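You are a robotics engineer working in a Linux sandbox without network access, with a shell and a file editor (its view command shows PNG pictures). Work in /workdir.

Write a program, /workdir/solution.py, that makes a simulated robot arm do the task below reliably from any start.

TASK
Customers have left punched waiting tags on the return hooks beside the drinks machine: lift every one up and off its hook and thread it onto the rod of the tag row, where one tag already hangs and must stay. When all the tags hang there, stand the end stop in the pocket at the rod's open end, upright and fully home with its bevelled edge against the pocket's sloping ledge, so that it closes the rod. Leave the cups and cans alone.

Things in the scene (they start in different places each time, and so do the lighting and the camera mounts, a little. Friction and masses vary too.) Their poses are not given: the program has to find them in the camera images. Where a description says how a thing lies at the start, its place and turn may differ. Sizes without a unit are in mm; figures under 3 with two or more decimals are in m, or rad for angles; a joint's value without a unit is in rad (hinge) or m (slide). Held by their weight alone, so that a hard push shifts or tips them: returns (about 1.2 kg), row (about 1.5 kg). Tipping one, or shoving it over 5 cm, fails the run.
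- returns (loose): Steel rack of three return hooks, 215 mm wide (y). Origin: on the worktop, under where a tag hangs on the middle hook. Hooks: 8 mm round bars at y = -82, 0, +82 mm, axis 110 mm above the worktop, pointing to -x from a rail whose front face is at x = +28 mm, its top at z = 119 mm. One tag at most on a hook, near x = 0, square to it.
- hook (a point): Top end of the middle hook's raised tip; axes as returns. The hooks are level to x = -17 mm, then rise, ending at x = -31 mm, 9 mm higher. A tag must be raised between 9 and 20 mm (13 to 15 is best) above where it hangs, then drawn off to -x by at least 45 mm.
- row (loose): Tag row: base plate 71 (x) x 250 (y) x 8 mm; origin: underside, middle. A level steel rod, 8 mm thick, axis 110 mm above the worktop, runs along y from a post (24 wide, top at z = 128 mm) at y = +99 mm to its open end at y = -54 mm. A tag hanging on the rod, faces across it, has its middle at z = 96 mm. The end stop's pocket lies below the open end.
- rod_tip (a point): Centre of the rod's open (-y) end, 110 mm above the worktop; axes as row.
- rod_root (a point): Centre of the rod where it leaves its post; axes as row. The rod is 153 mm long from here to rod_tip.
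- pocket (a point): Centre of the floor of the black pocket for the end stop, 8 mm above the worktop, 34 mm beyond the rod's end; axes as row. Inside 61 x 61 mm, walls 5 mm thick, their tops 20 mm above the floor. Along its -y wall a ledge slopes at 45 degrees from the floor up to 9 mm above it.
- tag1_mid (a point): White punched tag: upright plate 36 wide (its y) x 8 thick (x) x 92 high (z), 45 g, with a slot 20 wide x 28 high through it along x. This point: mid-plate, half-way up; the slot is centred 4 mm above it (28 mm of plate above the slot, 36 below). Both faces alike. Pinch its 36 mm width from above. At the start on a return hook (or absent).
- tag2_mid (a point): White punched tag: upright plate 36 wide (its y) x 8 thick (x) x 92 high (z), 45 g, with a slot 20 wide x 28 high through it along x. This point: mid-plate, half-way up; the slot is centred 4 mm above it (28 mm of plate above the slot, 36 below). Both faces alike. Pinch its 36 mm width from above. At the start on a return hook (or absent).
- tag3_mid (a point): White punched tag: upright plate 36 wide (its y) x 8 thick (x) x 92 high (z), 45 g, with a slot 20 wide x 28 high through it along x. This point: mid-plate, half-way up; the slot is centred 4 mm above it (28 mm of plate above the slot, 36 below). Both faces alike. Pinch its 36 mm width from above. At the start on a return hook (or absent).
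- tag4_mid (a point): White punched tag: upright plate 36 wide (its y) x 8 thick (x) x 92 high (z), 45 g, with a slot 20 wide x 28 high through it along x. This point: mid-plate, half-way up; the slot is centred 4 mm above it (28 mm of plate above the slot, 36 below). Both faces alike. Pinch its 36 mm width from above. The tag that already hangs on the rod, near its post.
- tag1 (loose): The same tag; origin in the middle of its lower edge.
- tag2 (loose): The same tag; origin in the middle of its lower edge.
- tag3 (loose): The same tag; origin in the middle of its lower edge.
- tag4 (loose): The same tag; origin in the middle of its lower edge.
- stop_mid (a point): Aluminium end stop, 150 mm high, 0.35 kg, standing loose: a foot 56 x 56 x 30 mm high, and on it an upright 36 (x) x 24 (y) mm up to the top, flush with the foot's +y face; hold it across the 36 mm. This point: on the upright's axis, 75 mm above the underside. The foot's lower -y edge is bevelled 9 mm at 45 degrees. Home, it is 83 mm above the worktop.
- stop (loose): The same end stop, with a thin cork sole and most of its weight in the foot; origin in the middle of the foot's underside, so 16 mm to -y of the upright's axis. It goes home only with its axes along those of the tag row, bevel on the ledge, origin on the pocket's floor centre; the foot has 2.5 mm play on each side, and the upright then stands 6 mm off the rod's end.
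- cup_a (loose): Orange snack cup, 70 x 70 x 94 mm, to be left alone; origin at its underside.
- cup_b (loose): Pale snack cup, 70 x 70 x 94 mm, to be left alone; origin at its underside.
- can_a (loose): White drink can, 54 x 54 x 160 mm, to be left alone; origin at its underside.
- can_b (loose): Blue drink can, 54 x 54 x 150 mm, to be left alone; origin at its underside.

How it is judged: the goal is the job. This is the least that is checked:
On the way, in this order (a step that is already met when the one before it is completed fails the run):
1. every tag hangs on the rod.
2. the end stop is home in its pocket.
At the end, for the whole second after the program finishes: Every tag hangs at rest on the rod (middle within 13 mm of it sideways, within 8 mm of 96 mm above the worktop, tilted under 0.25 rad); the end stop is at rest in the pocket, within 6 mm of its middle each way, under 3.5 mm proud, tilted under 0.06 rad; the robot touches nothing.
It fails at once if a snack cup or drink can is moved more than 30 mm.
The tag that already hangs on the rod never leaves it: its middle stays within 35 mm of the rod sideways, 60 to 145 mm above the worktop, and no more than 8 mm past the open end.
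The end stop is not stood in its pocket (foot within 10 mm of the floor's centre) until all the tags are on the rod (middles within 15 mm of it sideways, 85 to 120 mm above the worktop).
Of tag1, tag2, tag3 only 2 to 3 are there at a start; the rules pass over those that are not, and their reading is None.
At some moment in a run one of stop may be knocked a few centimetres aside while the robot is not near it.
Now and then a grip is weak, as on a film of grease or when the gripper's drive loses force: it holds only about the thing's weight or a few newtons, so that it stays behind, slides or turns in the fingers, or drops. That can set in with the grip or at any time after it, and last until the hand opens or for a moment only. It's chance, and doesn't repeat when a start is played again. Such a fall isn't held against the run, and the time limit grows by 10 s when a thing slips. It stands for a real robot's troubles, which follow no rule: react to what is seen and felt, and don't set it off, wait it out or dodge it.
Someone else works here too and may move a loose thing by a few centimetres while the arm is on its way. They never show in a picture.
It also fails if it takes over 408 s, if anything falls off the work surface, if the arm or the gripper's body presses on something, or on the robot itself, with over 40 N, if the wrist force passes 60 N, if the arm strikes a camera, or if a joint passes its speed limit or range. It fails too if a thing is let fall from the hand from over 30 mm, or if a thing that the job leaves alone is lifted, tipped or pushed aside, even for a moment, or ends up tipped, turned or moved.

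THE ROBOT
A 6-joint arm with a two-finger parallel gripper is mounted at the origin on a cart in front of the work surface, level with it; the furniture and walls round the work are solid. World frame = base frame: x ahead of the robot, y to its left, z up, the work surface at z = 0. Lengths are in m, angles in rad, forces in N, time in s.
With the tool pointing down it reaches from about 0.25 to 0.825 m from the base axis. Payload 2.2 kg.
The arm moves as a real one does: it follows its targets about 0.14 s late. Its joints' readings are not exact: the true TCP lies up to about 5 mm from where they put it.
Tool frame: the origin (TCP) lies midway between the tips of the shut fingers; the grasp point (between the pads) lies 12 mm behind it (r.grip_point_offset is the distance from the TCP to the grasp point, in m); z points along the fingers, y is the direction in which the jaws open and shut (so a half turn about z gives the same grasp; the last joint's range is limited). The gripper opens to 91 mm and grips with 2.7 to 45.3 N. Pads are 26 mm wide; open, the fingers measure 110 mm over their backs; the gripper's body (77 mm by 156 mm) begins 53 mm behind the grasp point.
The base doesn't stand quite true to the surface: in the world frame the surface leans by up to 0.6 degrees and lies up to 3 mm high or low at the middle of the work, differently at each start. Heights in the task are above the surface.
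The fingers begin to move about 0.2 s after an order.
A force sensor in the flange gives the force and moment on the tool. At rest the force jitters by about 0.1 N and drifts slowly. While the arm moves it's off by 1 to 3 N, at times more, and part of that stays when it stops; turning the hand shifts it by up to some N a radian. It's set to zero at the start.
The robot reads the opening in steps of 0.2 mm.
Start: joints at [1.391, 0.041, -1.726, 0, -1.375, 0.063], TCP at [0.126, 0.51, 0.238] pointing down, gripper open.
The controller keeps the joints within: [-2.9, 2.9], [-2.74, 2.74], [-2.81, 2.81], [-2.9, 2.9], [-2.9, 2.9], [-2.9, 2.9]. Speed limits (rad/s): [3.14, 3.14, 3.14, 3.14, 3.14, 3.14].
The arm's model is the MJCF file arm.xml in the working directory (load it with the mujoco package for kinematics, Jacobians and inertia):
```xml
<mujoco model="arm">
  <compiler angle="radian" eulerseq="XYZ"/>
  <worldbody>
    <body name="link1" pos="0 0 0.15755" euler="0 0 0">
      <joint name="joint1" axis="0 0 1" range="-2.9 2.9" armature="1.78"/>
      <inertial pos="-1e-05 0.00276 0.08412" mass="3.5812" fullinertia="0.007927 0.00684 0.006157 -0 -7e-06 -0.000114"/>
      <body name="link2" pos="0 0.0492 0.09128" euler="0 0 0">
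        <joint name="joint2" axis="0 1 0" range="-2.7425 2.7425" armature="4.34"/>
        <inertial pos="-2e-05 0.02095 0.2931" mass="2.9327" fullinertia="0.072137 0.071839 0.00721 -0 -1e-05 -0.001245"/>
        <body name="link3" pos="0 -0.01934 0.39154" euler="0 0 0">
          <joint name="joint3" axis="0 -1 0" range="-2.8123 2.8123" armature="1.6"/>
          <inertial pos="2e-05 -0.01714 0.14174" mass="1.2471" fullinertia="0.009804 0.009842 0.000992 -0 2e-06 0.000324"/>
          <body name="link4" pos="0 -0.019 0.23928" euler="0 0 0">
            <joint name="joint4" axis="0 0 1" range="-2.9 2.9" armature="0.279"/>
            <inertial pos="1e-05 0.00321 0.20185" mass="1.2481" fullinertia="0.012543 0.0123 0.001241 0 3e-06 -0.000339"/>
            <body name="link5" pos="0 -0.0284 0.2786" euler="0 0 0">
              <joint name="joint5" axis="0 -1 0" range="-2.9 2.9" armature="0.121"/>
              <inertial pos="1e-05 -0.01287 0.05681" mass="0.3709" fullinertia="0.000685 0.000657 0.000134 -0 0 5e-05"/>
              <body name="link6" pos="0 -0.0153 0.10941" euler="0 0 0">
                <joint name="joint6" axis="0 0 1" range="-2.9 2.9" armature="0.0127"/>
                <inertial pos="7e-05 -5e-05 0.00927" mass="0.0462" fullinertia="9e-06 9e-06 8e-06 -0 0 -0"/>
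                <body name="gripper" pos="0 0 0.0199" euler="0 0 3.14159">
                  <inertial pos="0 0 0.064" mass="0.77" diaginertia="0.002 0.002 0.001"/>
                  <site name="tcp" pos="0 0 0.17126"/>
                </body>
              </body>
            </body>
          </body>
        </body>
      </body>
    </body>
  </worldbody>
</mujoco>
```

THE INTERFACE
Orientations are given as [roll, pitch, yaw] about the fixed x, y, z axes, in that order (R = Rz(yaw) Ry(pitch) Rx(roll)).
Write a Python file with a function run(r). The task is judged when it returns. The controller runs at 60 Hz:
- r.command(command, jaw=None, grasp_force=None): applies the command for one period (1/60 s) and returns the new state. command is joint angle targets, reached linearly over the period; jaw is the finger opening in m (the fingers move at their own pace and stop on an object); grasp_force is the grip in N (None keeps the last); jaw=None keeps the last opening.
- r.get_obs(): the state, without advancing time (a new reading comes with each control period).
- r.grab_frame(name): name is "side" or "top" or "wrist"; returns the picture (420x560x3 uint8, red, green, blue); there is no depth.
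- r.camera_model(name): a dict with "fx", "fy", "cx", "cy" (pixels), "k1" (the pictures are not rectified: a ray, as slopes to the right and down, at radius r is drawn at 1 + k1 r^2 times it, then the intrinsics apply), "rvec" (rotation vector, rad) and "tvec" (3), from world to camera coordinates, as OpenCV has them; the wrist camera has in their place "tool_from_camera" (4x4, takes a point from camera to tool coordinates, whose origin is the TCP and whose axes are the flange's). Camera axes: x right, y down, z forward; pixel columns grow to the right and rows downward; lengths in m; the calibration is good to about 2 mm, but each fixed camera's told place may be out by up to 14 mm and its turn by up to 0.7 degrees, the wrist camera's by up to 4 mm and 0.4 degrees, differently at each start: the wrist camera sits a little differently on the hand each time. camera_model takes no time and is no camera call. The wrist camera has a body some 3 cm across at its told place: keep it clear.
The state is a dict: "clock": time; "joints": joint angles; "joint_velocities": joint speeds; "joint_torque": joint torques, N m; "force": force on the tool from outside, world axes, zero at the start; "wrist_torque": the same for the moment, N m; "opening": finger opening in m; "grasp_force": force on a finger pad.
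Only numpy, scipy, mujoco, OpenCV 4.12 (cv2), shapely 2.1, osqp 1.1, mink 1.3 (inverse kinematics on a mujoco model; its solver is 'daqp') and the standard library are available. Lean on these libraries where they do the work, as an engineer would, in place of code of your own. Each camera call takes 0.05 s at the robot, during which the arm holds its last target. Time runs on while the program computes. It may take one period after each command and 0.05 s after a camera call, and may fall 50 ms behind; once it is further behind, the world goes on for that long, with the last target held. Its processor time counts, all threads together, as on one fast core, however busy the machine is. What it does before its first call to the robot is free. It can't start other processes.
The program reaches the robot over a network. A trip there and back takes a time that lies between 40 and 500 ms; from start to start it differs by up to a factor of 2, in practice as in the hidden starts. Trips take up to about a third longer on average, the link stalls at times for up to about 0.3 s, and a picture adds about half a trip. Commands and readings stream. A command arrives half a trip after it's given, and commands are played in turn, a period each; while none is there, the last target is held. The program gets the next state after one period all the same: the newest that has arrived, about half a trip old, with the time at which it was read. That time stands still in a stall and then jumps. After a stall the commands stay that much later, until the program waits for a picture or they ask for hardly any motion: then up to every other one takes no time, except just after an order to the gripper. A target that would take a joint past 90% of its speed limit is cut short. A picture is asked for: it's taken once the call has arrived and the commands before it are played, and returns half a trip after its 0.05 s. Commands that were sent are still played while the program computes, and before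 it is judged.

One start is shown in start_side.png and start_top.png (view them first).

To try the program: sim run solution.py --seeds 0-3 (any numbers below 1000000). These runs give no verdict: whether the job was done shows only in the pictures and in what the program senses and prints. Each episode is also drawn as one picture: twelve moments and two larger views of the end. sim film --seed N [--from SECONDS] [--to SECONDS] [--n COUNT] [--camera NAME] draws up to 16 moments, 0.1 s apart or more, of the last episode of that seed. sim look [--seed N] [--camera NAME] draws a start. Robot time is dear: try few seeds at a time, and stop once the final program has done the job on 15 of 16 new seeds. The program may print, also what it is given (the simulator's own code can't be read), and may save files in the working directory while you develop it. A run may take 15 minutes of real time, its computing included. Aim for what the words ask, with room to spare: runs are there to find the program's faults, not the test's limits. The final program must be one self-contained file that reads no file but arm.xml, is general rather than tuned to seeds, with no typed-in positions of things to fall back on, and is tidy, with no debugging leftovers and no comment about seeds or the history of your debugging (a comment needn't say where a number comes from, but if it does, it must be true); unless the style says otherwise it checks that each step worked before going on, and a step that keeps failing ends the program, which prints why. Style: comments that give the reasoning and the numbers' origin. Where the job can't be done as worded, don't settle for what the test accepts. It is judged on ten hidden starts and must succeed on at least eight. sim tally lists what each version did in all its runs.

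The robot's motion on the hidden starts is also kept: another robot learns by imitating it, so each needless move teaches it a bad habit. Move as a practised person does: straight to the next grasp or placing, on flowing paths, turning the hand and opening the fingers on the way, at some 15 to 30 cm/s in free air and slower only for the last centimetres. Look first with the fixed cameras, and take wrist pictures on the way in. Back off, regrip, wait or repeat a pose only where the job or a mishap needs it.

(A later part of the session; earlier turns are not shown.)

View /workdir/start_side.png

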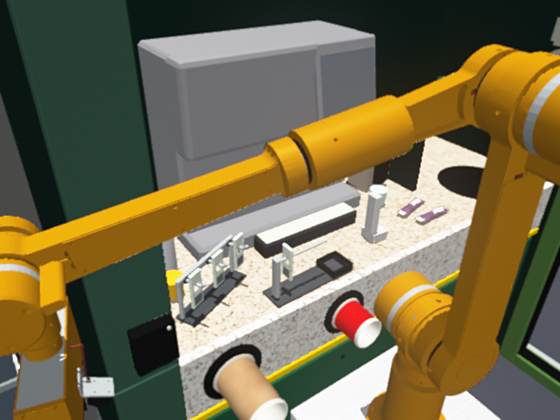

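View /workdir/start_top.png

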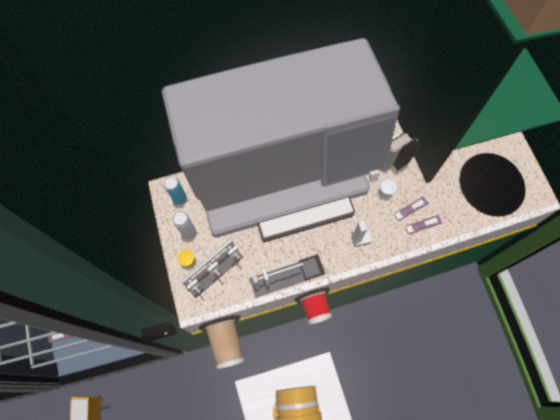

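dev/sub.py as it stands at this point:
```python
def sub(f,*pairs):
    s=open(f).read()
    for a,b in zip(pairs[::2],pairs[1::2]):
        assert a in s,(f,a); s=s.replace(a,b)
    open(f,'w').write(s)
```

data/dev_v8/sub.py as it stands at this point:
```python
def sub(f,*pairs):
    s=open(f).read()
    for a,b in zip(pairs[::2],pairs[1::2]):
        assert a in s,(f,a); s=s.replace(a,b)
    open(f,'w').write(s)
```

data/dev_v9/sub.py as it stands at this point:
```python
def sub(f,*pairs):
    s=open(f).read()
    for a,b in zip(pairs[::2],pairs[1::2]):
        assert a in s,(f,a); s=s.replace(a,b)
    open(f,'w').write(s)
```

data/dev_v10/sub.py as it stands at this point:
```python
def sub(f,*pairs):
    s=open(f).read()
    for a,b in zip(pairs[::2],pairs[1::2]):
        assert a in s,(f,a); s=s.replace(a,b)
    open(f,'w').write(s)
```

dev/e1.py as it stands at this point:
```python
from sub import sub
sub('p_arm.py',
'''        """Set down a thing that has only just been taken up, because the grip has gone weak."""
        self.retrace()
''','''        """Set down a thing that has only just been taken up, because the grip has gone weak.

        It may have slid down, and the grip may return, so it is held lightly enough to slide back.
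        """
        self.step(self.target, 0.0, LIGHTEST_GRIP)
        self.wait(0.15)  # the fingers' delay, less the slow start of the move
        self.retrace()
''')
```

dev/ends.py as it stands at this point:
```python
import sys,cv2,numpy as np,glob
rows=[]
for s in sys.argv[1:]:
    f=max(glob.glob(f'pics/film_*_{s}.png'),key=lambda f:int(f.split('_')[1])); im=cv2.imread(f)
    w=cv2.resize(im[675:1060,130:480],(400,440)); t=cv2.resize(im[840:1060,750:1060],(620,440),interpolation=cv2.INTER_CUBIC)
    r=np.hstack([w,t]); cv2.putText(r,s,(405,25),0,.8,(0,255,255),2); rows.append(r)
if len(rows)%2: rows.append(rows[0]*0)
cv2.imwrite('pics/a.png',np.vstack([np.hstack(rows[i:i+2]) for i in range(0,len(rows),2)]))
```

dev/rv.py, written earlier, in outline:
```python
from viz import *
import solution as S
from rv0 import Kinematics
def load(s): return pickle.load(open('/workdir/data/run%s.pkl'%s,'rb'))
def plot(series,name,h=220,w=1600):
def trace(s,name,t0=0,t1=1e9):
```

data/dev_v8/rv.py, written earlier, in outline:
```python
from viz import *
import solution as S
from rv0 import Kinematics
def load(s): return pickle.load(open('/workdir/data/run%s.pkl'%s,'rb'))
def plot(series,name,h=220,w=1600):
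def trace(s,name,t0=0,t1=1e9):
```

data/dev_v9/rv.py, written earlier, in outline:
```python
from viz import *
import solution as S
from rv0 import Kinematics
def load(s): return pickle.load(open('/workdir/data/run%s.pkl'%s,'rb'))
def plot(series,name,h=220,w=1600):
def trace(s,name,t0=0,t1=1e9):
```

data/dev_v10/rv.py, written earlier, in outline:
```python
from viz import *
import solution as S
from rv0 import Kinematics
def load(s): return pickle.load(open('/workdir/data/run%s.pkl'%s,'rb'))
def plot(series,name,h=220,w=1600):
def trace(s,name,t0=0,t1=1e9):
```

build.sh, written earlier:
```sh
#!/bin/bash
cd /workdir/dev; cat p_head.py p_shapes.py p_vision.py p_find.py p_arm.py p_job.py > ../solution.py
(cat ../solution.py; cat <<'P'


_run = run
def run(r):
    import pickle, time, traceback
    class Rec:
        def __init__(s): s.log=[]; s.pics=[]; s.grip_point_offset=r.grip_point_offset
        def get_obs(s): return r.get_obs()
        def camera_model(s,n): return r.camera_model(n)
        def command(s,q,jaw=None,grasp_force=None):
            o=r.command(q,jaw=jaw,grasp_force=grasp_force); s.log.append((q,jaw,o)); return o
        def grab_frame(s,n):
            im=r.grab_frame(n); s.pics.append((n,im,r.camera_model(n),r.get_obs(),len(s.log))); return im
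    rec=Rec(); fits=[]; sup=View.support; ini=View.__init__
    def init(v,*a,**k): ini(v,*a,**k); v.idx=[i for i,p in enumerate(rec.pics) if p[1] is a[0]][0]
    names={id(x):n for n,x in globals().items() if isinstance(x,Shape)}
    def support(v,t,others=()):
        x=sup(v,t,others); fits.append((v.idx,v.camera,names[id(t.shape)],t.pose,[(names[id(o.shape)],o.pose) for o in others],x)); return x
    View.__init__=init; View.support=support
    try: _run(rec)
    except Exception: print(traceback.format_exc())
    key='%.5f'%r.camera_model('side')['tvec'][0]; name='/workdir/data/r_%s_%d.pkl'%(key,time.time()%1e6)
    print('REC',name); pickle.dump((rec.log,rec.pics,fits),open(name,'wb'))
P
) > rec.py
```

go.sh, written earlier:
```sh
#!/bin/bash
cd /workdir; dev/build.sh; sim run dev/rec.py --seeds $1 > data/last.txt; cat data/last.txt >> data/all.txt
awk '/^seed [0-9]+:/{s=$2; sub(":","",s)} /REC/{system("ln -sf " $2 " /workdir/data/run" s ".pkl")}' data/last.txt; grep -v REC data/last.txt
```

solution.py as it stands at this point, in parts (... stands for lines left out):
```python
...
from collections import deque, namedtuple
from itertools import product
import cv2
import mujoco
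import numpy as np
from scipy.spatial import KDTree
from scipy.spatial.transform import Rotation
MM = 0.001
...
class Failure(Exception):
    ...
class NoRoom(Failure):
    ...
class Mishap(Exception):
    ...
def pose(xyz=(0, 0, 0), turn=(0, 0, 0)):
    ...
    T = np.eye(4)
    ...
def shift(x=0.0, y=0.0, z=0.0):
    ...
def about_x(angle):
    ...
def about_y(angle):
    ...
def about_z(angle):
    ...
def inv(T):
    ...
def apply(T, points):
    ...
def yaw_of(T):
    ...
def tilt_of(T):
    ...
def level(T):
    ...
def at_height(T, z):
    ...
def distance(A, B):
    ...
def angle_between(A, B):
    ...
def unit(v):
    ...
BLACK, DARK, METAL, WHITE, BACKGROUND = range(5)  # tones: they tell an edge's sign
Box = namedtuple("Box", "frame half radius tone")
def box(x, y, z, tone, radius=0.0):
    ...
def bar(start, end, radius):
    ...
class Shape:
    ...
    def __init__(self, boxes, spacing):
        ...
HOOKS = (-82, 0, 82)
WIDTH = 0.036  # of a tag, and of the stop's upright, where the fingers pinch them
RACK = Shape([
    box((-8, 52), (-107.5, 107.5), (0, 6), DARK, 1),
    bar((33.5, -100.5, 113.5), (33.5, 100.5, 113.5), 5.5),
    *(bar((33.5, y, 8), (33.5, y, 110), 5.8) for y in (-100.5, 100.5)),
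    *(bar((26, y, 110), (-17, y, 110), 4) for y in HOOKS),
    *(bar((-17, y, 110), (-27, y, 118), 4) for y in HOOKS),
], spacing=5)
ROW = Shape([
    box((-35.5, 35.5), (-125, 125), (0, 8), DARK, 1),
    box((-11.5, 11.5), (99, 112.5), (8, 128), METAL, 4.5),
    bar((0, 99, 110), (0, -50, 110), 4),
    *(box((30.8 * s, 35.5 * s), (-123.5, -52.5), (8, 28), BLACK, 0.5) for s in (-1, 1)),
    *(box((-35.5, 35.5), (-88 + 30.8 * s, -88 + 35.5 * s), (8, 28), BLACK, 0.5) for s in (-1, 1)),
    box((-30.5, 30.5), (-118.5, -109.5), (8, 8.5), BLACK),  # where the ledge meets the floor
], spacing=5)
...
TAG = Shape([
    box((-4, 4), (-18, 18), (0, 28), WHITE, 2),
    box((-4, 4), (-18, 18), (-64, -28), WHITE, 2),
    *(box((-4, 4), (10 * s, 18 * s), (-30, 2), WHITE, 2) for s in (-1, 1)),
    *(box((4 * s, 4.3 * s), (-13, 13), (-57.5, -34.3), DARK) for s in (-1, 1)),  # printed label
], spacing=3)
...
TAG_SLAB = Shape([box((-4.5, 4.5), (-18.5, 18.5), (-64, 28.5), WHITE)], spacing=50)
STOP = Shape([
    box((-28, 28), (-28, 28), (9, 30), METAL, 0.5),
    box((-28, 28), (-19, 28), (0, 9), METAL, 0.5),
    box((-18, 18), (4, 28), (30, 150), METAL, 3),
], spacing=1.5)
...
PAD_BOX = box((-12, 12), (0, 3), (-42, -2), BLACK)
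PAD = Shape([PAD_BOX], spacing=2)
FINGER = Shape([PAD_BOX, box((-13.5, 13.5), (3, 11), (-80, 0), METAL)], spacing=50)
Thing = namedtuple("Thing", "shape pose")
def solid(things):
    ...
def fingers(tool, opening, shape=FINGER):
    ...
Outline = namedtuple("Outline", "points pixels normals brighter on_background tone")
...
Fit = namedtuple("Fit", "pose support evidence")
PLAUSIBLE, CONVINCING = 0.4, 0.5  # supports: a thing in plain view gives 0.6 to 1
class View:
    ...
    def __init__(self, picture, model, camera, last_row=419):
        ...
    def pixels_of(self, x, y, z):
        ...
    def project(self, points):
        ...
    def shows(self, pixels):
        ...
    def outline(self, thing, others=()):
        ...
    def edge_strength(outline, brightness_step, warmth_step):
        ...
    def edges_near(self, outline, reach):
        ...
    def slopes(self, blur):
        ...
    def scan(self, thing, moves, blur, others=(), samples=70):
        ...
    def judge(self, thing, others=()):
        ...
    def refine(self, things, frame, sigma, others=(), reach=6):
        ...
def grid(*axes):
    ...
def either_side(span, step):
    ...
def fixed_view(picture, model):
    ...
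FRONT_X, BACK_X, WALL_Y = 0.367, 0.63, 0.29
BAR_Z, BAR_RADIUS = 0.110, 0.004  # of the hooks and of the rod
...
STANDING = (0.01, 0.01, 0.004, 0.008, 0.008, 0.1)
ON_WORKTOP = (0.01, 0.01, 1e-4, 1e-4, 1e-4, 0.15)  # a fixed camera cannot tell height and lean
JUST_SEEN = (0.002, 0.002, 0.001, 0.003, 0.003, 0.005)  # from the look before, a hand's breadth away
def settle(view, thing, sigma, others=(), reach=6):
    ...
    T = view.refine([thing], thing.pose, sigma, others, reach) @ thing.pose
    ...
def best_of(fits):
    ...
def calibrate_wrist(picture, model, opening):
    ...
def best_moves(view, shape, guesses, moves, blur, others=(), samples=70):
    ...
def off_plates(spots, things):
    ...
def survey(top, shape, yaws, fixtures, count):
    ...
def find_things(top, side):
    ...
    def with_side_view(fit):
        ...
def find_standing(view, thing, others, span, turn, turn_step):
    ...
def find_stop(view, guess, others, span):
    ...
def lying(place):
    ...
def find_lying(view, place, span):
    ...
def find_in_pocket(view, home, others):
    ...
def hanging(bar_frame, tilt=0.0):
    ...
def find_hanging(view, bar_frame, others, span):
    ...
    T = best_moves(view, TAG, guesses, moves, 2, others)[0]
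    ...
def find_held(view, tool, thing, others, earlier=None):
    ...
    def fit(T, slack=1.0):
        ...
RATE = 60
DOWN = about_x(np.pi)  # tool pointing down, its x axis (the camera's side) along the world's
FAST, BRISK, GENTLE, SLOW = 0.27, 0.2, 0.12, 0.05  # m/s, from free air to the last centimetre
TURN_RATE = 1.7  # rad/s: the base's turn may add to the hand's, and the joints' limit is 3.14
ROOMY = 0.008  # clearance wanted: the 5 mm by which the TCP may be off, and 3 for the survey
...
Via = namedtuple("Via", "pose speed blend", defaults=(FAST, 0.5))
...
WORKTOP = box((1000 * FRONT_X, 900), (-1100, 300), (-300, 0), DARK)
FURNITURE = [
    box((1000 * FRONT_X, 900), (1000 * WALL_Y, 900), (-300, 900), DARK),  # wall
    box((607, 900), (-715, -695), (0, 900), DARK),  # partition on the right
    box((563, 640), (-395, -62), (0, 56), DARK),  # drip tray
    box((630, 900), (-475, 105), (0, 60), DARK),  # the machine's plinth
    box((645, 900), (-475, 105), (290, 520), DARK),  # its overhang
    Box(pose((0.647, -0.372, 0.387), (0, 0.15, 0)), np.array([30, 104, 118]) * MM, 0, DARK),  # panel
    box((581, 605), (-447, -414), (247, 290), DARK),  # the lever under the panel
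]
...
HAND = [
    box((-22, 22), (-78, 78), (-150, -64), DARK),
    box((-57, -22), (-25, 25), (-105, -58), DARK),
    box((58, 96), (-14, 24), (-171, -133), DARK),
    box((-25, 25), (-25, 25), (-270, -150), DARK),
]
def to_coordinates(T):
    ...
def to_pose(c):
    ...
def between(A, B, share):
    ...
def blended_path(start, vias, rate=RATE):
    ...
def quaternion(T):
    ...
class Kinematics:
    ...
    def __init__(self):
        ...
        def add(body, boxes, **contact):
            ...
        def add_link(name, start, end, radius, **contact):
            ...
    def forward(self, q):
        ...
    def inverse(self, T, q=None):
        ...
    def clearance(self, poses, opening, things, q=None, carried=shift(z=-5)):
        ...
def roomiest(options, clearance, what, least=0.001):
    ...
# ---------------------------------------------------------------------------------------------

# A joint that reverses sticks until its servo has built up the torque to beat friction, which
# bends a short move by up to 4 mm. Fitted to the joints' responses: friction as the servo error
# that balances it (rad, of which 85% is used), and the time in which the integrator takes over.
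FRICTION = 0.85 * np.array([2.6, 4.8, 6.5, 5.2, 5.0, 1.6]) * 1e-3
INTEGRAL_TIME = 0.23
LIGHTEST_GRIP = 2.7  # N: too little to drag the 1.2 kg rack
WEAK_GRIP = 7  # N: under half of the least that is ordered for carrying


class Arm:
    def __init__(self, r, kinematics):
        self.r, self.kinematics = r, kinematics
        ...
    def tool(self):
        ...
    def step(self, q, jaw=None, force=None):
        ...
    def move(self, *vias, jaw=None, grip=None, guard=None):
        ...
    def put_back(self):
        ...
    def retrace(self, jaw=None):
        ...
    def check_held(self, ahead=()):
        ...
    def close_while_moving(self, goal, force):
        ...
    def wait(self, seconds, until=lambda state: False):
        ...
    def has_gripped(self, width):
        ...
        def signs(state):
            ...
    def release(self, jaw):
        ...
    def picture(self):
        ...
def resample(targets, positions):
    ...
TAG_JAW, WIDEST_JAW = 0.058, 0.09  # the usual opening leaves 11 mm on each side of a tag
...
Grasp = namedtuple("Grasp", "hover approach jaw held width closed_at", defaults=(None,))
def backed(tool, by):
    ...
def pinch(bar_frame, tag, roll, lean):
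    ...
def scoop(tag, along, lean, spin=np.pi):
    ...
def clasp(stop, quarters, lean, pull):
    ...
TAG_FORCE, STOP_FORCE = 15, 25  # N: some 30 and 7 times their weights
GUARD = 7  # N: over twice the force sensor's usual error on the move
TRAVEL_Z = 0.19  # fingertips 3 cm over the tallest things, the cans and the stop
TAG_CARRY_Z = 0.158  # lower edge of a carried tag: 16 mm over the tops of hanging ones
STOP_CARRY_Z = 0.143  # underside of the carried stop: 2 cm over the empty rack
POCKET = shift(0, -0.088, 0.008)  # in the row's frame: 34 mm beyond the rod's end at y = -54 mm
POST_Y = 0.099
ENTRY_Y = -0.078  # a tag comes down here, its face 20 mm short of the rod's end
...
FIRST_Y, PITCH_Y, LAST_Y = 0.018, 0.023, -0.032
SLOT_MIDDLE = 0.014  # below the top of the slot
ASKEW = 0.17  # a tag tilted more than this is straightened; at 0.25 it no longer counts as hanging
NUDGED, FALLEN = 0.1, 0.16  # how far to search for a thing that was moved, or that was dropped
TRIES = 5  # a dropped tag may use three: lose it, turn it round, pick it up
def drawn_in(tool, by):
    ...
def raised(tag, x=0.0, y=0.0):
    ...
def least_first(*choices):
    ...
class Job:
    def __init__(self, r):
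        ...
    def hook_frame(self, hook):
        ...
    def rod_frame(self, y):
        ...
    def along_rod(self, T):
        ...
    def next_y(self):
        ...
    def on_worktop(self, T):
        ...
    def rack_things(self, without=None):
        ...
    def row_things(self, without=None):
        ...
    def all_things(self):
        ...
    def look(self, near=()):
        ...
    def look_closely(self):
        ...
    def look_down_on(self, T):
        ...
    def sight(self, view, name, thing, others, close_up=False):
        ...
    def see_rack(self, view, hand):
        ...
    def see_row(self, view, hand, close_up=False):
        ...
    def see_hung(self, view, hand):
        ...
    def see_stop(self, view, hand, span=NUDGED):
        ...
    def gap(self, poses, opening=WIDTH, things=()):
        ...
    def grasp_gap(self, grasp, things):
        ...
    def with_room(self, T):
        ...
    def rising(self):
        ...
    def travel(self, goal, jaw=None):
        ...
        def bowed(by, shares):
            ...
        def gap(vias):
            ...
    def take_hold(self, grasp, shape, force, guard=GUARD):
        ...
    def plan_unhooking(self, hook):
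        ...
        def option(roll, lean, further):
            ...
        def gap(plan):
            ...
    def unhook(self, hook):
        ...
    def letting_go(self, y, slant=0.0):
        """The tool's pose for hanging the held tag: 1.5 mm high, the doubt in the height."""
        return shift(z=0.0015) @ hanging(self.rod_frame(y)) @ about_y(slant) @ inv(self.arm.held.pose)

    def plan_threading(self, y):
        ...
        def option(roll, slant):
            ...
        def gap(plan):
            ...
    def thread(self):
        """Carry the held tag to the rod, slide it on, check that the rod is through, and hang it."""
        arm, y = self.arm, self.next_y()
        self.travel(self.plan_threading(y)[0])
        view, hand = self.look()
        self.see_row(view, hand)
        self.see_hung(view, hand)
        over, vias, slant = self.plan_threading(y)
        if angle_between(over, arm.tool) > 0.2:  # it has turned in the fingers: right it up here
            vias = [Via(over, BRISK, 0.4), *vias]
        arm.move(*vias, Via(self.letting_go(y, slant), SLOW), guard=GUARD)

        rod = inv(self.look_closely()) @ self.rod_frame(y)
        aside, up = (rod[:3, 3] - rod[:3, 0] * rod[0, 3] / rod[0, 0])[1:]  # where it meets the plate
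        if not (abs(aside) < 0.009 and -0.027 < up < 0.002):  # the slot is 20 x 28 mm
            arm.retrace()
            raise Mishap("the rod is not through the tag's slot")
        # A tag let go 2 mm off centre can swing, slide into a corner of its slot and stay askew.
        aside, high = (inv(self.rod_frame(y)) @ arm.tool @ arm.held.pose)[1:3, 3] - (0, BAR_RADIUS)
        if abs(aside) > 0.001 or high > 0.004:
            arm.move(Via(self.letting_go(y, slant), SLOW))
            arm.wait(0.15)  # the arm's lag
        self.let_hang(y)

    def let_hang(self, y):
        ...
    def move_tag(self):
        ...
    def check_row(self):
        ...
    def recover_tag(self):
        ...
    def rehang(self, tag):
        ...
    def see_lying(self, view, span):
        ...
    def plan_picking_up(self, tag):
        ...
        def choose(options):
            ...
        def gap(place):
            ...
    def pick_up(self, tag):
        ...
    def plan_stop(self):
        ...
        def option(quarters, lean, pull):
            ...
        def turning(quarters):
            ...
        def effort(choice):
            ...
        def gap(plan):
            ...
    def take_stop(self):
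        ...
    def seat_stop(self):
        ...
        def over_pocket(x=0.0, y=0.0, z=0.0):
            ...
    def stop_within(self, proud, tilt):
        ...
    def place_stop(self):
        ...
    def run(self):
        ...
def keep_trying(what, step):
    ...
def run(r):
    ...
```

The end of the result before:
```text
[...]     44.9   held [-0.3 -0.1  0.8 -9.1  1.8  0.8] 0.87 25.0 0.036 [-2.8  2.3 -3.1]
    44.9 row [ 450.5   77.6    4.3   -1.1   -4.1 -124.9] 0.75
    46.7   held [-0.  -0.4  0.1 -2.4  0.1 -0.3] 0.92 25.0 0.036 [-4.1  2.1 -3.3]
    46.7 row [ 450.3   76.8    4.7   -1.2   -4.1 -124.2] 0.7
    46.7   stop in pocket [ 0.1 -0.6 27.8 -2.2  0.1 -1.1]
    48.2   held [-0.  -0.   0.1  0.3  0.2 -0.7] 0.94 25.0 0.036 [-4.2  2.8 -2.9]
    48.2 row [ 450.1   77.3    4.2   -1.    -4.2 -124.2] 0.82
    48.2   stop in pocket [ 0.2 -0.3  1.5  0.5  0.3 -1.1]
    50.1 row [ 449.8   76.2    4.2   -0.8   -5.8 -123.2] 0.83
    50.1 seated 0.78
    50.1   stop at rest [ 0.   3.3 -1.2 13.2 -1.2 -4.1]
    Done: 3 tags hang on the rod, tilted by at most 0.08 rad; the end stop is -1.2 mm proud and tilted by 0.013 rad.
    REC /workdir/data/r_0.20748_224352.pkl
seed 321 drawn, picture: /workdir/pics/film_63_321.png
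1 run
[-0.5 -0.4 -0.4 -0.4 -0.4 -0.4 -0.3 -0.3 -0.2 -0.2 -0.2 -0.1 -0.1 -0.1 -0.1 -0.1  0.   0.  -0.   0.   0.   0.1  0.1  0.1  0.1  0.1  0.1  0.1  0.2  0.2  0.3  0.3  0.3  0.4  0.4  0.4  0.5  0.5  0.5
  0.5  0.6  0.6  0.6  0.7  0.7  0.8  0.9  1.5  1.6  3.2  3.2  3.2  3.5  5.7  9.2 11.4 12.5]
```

```bash
cd /workdir/dev && cat > e1.py <<'E'
from sub import sub
sub('p_job.py',
'1.5 mm high, the doubt in the height."""\n        return shift(z=0.0015)','2.5 mm high, the doubt in the height."""\n        return shift(z=0.0025)',
'or high > 0.004:','or high > 0.005:')
sub('p_arm.py','''LIGHTEST_GRIP = 2.7  # N: too little to drag the 1.2 kg rack''','''LIGHTEST_GRIP = 2.7  # N: the least the gripper gives''')
E
python e1.py; cd ..; dev/build.sh; cd dev; python t12.py | grep -c FAIL; python t12.py | sort -k7 -n | head -3; cd ..; awk 'length>104' solution.py; python - <<'E'
import ast,re
src=open('/workdir/solution.py').read(); t=ast.parse(src)
names=[n.name for n in ast.walk(t) if isinstance(n,(ast.FunctionDef,ast.ClassDef))]+[x.id for n in t.body if isinstance(n,ast.Assign) for x in ast.walk(n) if isinstance(x,ast.Name) and isinstance(x.ctx,ast.Store)]
print([n for n in names if len(re.findall(r'\b'+n+r'\b',src))<2]); print(re.findall(r'\n{4,}',src), [l for l in src.split('\n') if l!=l.rstrip()])
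E
grep -n -B3 -A3 "^class Job" solution.py; grep -n "open(\|pickle\|print(" solution.py
```

```text
0
100 cpu 0.2 t 37 gap 8 
101 cpu 0.2 t 35 gap 8 
102 cpu 0.5 t 37 gap 8 tag lean 0.50
[]
[] []
1050-    return sorted(product(*choices), key=lambda angles: np.abs(angles).sum())
1051-
1052-
1053:class Job:
1054-    def __init__(self, r):
1055-        self.kinematics = Kinematics()
1056-        self.arm = Arm(r, self.kinematics)
1611:        print(f"Done: {len(self.hung)} tags hang on the rod, tilted by at most "
1623:            print(f"While trying to {what}: {mishap}")
1631:        print("Stopped:", why)
```

```bash
cd /workdir && md5sum solution.py | tee data/final.md5; sim run solution.py --seeds 400-403 2>&1 | tee -a data/final2.txt; python dev/ends.py 400 401 402 403
```

View /workdir/pics/a.png

```text
c0e097d80746bad428bc93d3a1739cef  solution.py
seed 400: ran (50.07 s, 1.1 s of it while the program computed)
  peaks (forces smoothed over 0.04 s; joint_speed as a share of its limit): {'wrist_N': 4.57, 'joint_speed': 0.57}; upsets: ['stop knocked at 31.0 s']
  printed:
    Done: 4 tags hang on the rod, tilted by at most 0.07 rad; the end stop is 1.3 mm proud and tilted by 0.004 rad.
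seed 401: ran (50.88 s, 0.95 s of it while the program computed)
  peaks (forces smoothed over 0.04 s; joint_speed as a share of its limit): {'wrist_N': 9.7, 'joint_speed': 0.68}; upsets: ['stop was moved 19 mm at 11.0 s']
  printed:
    Done: 4 tags hang on the rod, tilted by at most 0.04 rad; the end stop is 0.4 mm proud and tilted by 0.013 rad.
seed 402: ran (56.08 s, 1.04 s of it while the program computed)
  peaks (forces smoothed over 0.04 s; joint_speed as a share of its limit): {'wrist_N': 6.3, 'joint_speed': 0.4}; upsets: ['stop was moved 20 mm at 5.5 s']
  printed:
    While trying to move a tag to the rod: the grip was weak
    Done: 4 tags hang on the rod, tilted by at most 0.06 rad; the end stop is -0.4 mm proud and tilted by 0.018 rad.
seed 403: ran (49.68 s, 1.41 s of it while the program computed)
  peaks (forces smoothed over 0.04 s; joint_speed as a share of its limit): {'wrist_N': 47.79, 'joint_speed': 0.49}; upsets: ['stop was moved 28 mm at 12.6 s', 'stop knocked at 23.3 s']
  printed:
    While trying to stand the end stop in its pocket: the hand met something in its way
    While trying to stand the end stop in its pocket: the end stop is not fully home
    Done: 3 tags hang on the rod, tilted by at most 0.04 rad; the end stop is 1.6 mm proud and tilted by 0.003 rad.
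seed 400 drawn, picture: /workdir/pics/film_67_400.png
seed 401 drawn, picture: /workdir/pics/film_67_401.png
seed 402 drawn, picture: /workdir/pics/film_67_402.png
seed 403 drawn, picture: /workdir/pics/film_67_403.png
4 run
```

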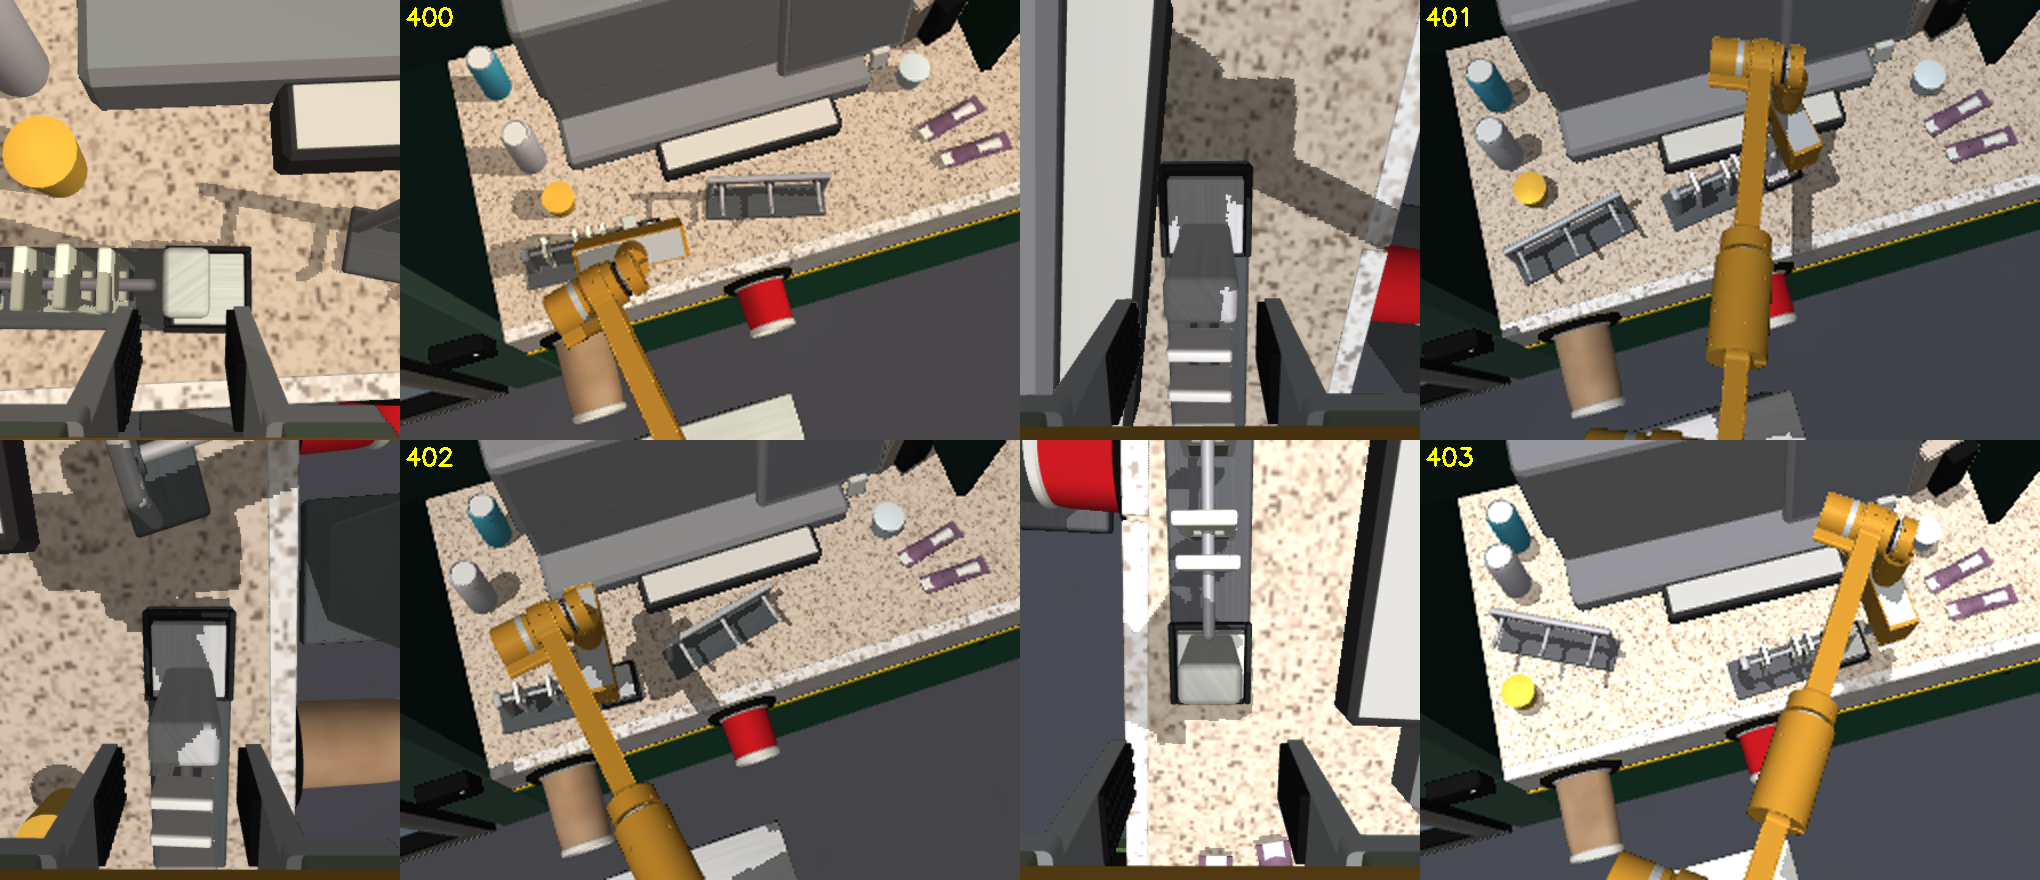

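```bash
cd /workdir && sim film --seed 403 --from 28 --to 49.5 --n 16 --camera wrist; sim film --seed 403 --from 3 --to 21 --n 16 --camera side; dev/go.sh 403 | grep -v "hung\|hook"
```

```text
picture: /workdir/pics/part_8_403.png
picture: /workdir/pics/part_9_403.png
seed 403: ran (42.93 s, 1.52 s of it while the program computed)
  peaks (forces smoothed over 0.04 s; joint_speed as a share of its limit): {'wrist_N': 6.42, 'joint_speed': 0.49}; upsets: ['stop was moved 28 mm at 12.6 s', 'stop knocked at 23.3 s']
  printed:
    5.4 rack [ 561.5  159.3    4.5   -3.5    3.  -435.5] 0.77
    5.4 grasp [ 559.7  155.1  111.3  291.8  -62.3 -432.6] 0.074
    11.9   held [-1.  -1.6  0.2 -6.5  1.4 -9.8] 0.66 14.9 0.036 [-0.8 -1.  -0.9]
    11.9 row [ 442.2 -266.     2.2   -2.5    0.9   57. ] 0.89
    14.4   held [ 0.1 -0.1  0.2 -0.3 -3.  -0.5] 0.69 14.9 0.036 [-1.7 -0.7  3.7]
    14.4 row [ 442.7 -264.4    2.2   -2.5    0.4   57.2] 0.77
    14.4   rod in tag [ 1.6  0.1 -7.6  1.5  2.9  1.3] slant 0
    14.4   error 0.4 2.7
    18.3 rack [ 560.5  158.7    2.9   -5.2    0.3 -436.9] 0.81
    18.3 grasp [ 591.6  232.4  104.7  486.7 -108.9 -427.7] 0.085
    25.1   held [-0.3 -0.6  0.1 -4.6  2.3 -2.8] 0.79 14.9 0.0358 [-1.1 -1.2 -0.1]
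    25.1 row [ 442.8 -267.4    1.9   -4.4    1.    59.2] 0.91
    27.4   held [ 0.   0.1  0.3  0.  -0.2 -0. ] 0.84 14.9 0.0358 [-1.3 -1.2  2.7]
    27.4 row [ 442.4 -265.2    3.    -4.6    0.2   56.9] 0.68
    27.4   rod in tag [  1.9   0.6  -6.3  -0.5 100.   -2.2] slant -0.1
    27.4   error -0.3 1.7
    29.4 row [ 442.5 -264.6    3.1   -0.5   -0.2   56.8] 0.77
    31.4 stop [ 439.5 -470.4    4.5   -0.    -0.  -719. ] [ 503.4 -444.6    2.8   -5.4   -1.1 -558.2] 0.92 16.6
    31.4 grasp [ 513.5 -427.9  108.    96.5 -179.5 1009.5] 0.066
    36.1   held [ 0.7  0.5 -2.5 21.  -4.9  4.3] 0.87 25.0 0.036 [-0.3 -2.  -3.1]
    36.1 row [ 441.7 -264.     2.5   -4.1    1.2   57.2] 0.88
    37.8   held [ 0.   0.1  0.1  0.9 -0.3  0.4] 0.91 25.0 0.036 [-0.8 -1.7 -3.5]
    37.8 row [ 442.  -265.4    2.4   -4.    -0.1   56.5] 0.91
    37.8   stop in pocket [ 0.1  0.5 28.2  0.9  0.7  1.4]
    39.5   held [ 0.   0.5  0.   3.5 -0.2  0.3] 0.89 25.0 0.036 [-0.7 -1.6 -3.5]
    39.5 row [ 441.9 -265.6    2.3   -3.8   -0.6   56.8] 0.93
    39.5   stop in pocket [ 0.   0.5  1.1  3.1  0.5 -0.1]
    41.4 row [ 442.  -265.     2.3   -3.4   -0.4   56.7] 0.89
    41.4 seated 0.88
    41.4   stop at rest [0.4 0.8 1.9 6.5 3.3 4.1]
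    Done: 3 tags hang on the rod, tilted by at most 0.04 rad; the end stop is 1.9 mm proud and tilted by 0.007 rad.
seed 403 drawn, picture: /workdir/pics/film_68_403.png
1 run
```

View /workdir/pics/part_8_403.png

View /workdir/pics/part_9_403.png

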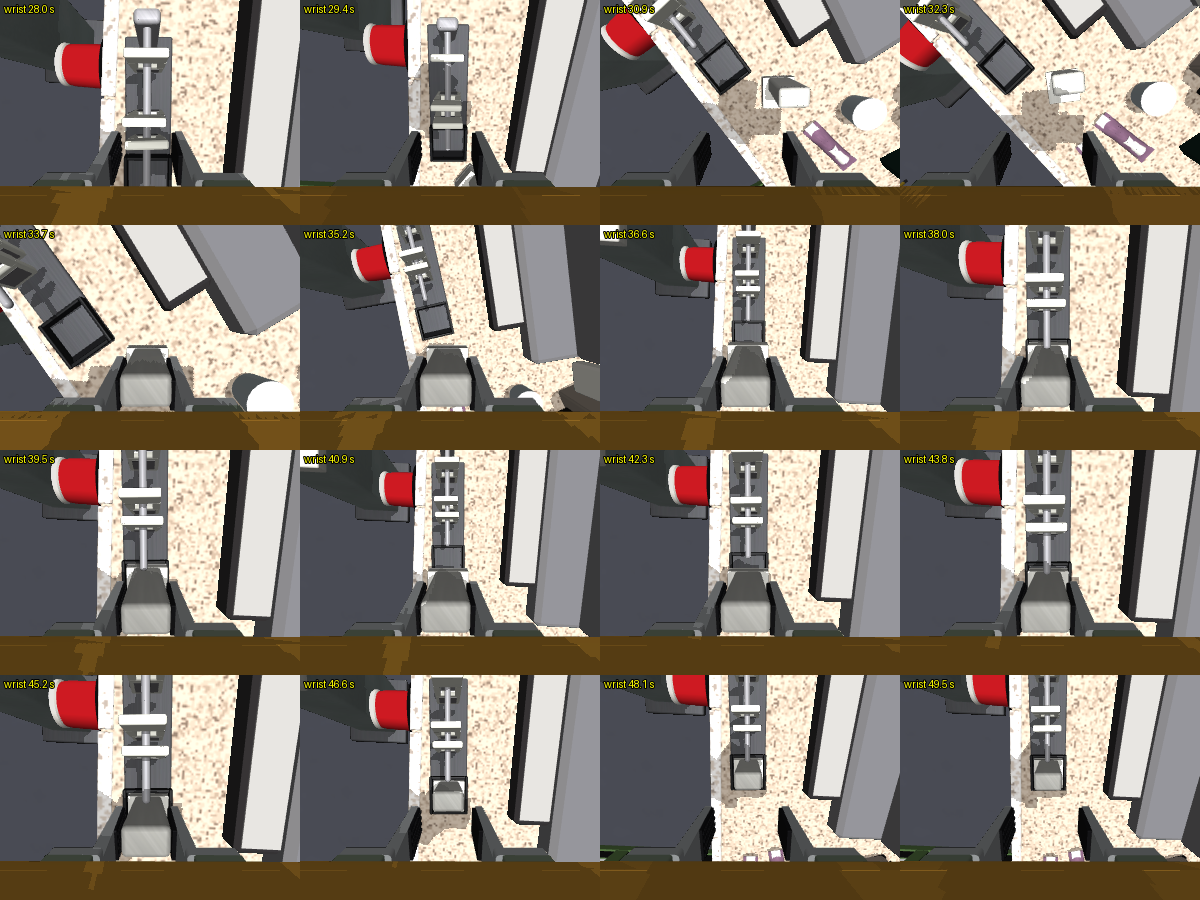

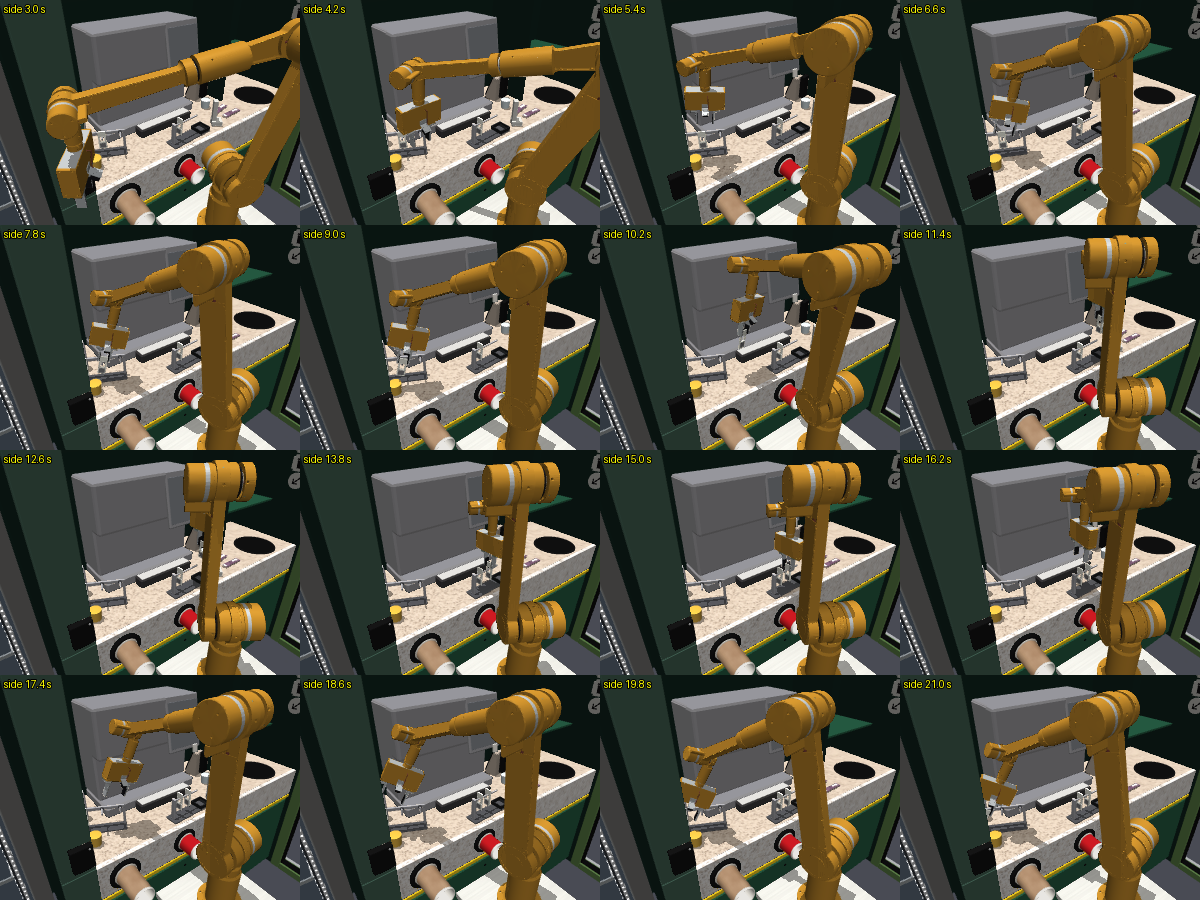

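```bash
cd /workdir/dev && cat > t47.py <<'E'
from rv import *
im=cv2.imread('../pics/part_8_403.png')[...,::-1]
top=np.hstack([cv2.resize(im[225*(k//4)+90:225*(k//4)+195,300*(k%4)+105:300*(k%4)+190],(340,420),interpolation=cv2.INTER_CUBIC) for k in (6,7,8,11,12)])
log,pics,fits=load(403); row=[]
for i in (11,12,13):
    p=pics[i]; f=[f for f in fits if f[0]==i and f[2]=='STOP'][0]; v=View(p[1],p[2],f[1],350)
    o=cv2.resize(p[1][168:364,196:355],(340,420),interpolation=cv2.INTER_CUBIC)
    if i!=13: row.append(o.copy())
    for q in v.outline(Thing(STOP,f[3]),[Thing(getattr(S,a),b) for a,b in f[4]]).pixels: cv2.circle(o,tuple(np.round(((q-(196,168)+.5)*2.14-.5)*4).astype(int)),4,(255,0,255),-1,cv2.LINE_AA,2)
    row.append(o)
save('../pics/a.png',np.vstack([top,np.hstack(row)]))
# conditioning: perturb the prior, look at the spread of the foot
import glob,os
rng=np.random.default_rng(0)
for fn in sorted(glob.glob('../data/r_*.pkl'),key=os.path.getmtime)[8:]:
    log,pics,fits=pickle.load(open(fn,'rb'))
    idx=[i for i in sorted({x[0] for x in fits if x[2]=='STOP'}) if pics[i][0]=='wrist' and pics[i][3]['grasp_force']>5]
    if len(idx)<3: continue
    L=[]
    for i in idx[:2]:
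        x=[y for y in fits if y[0]==i and y[2]=='STOP'][0]; p=pics[i]; tool=x[4][0][1]@shift(y=-p[3]['opening']/2); L.append((View(p[1],p[2],x[1],350),tool,[Thing(getattr(S,a),b) for a,b in x[4]],inv(tool)@x[3]))
    h0=L[0][3]; E=[]
    for k in range(25):
        P=shift(z=-.02); h=P@pose((rng.normal()*.002,0,rng.normal()*.002),(0,rng.normal()*.02,0))@inv(P)@h0; e=None; r=[]
        for v,tool,o,_ in L:
            ft=find_held(v,tool,Thing(STOP,tool@h),o,e); e=ft.support; h=inv(tool)@ft.pose; r.append(d6(inv(h0)@h)[[0,1,2]])
        E.append(r)
    E=np.array(E); print(fn[10:17],'cam side y %.2f lean %.2f'%(inv(h0)[1,0],h0[0,2]),'sd',E[:,0].std(0).round(1),'max',np.abs(E[:,0]).max(0).round(1),np.abs(E[:,1]).max(0).round(1))
E
python t47.py
```

View /workdir/pics/a.png

```text
0.22391 cam side y -1.00 lean 0.00 sd [0.  0.  0.1] max [0.1 0.1 0.5] [0.1 0.6 0.9]
0.21676 cam side y -0.98 lean 0.19 sd [0.  0.  0.1] max [0.1 0.  0.3] [0.1 0.1 0.1]
0.23109 cam side y 1.00 lean -0.01 sd [0.  0.1 0.2] max [0.1 0.3 0.9] [0.1 0.3 1.1]
0.24421 cam side y 0.83 lean 0.56 sd [0.  3.5 0.3] max [ 0.2 11.1  0.9] [ 0.2 11.   0.9]
0.22936 cam side y 0.00 lean -0.41 sd [0.1 0.  0.1] max [0.3 0.1 0.6] [0.3 0.1 0.4]
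0.22573 cam side y -1.00 lean -0.00 sd [0.  0.  0.1] max [0.1 0.1 0.7] [0.  0.8 0.8]
0.21658 cam side y -1.00 lean -0.01 sd [0.  0.7 0.1] max [0.  3.4 0.5] [0.1 1.7 1.1]
0.23704 cam side y -1.00 lean -0.01 sd [0.  0.8 0.1] max [0.  3.8 0.6] [0.1 3.7 0.8]
0.24609 cam side y 0.00 lean -0.01 sd [1.5 0.1 0.6] max [5.6 0.5 1.9] [5.6 0.4 2.3]
0.22301 cam side y 0.98 lean 0.21 sd [0.  1.2 0.3] max [0.1 4.4 0.5] [0.1 4.1 0.4]
0.23278 cam side y 1.00 lean -0.01 sd [0.  0.  0.2] max [0.  0.2 0.5] [0.1 0.3 0.7]
0.24842 cam side y 1.00 lean -0.01 sd [0.  0.  0.1] max [0.1 0.1 0.3] [0.1 0.3 0.4]
0.23868 cam side y -0.98 lean 0.20 sd [0.  0.  0.1] max [0.  0.  0.5] [0.  0.1 0.4]
0.21781 cam side y -1.00 lean -0.01 sd [0.  0.9 0.1] max [0.  3.5 0.3] [0.  2.9 0.4]
0.20748 cam side y -1.00 lean -0.01 sd [0.  0.8 0.1] max [0.  3.1 0.3] [0.  3.1 0.2]
0.23593 cam side y 0.98 lean 0.18 sd [0.  1.5 0.3] max [0.1 4.  0.7] [0.1 3.9 0.7]
```

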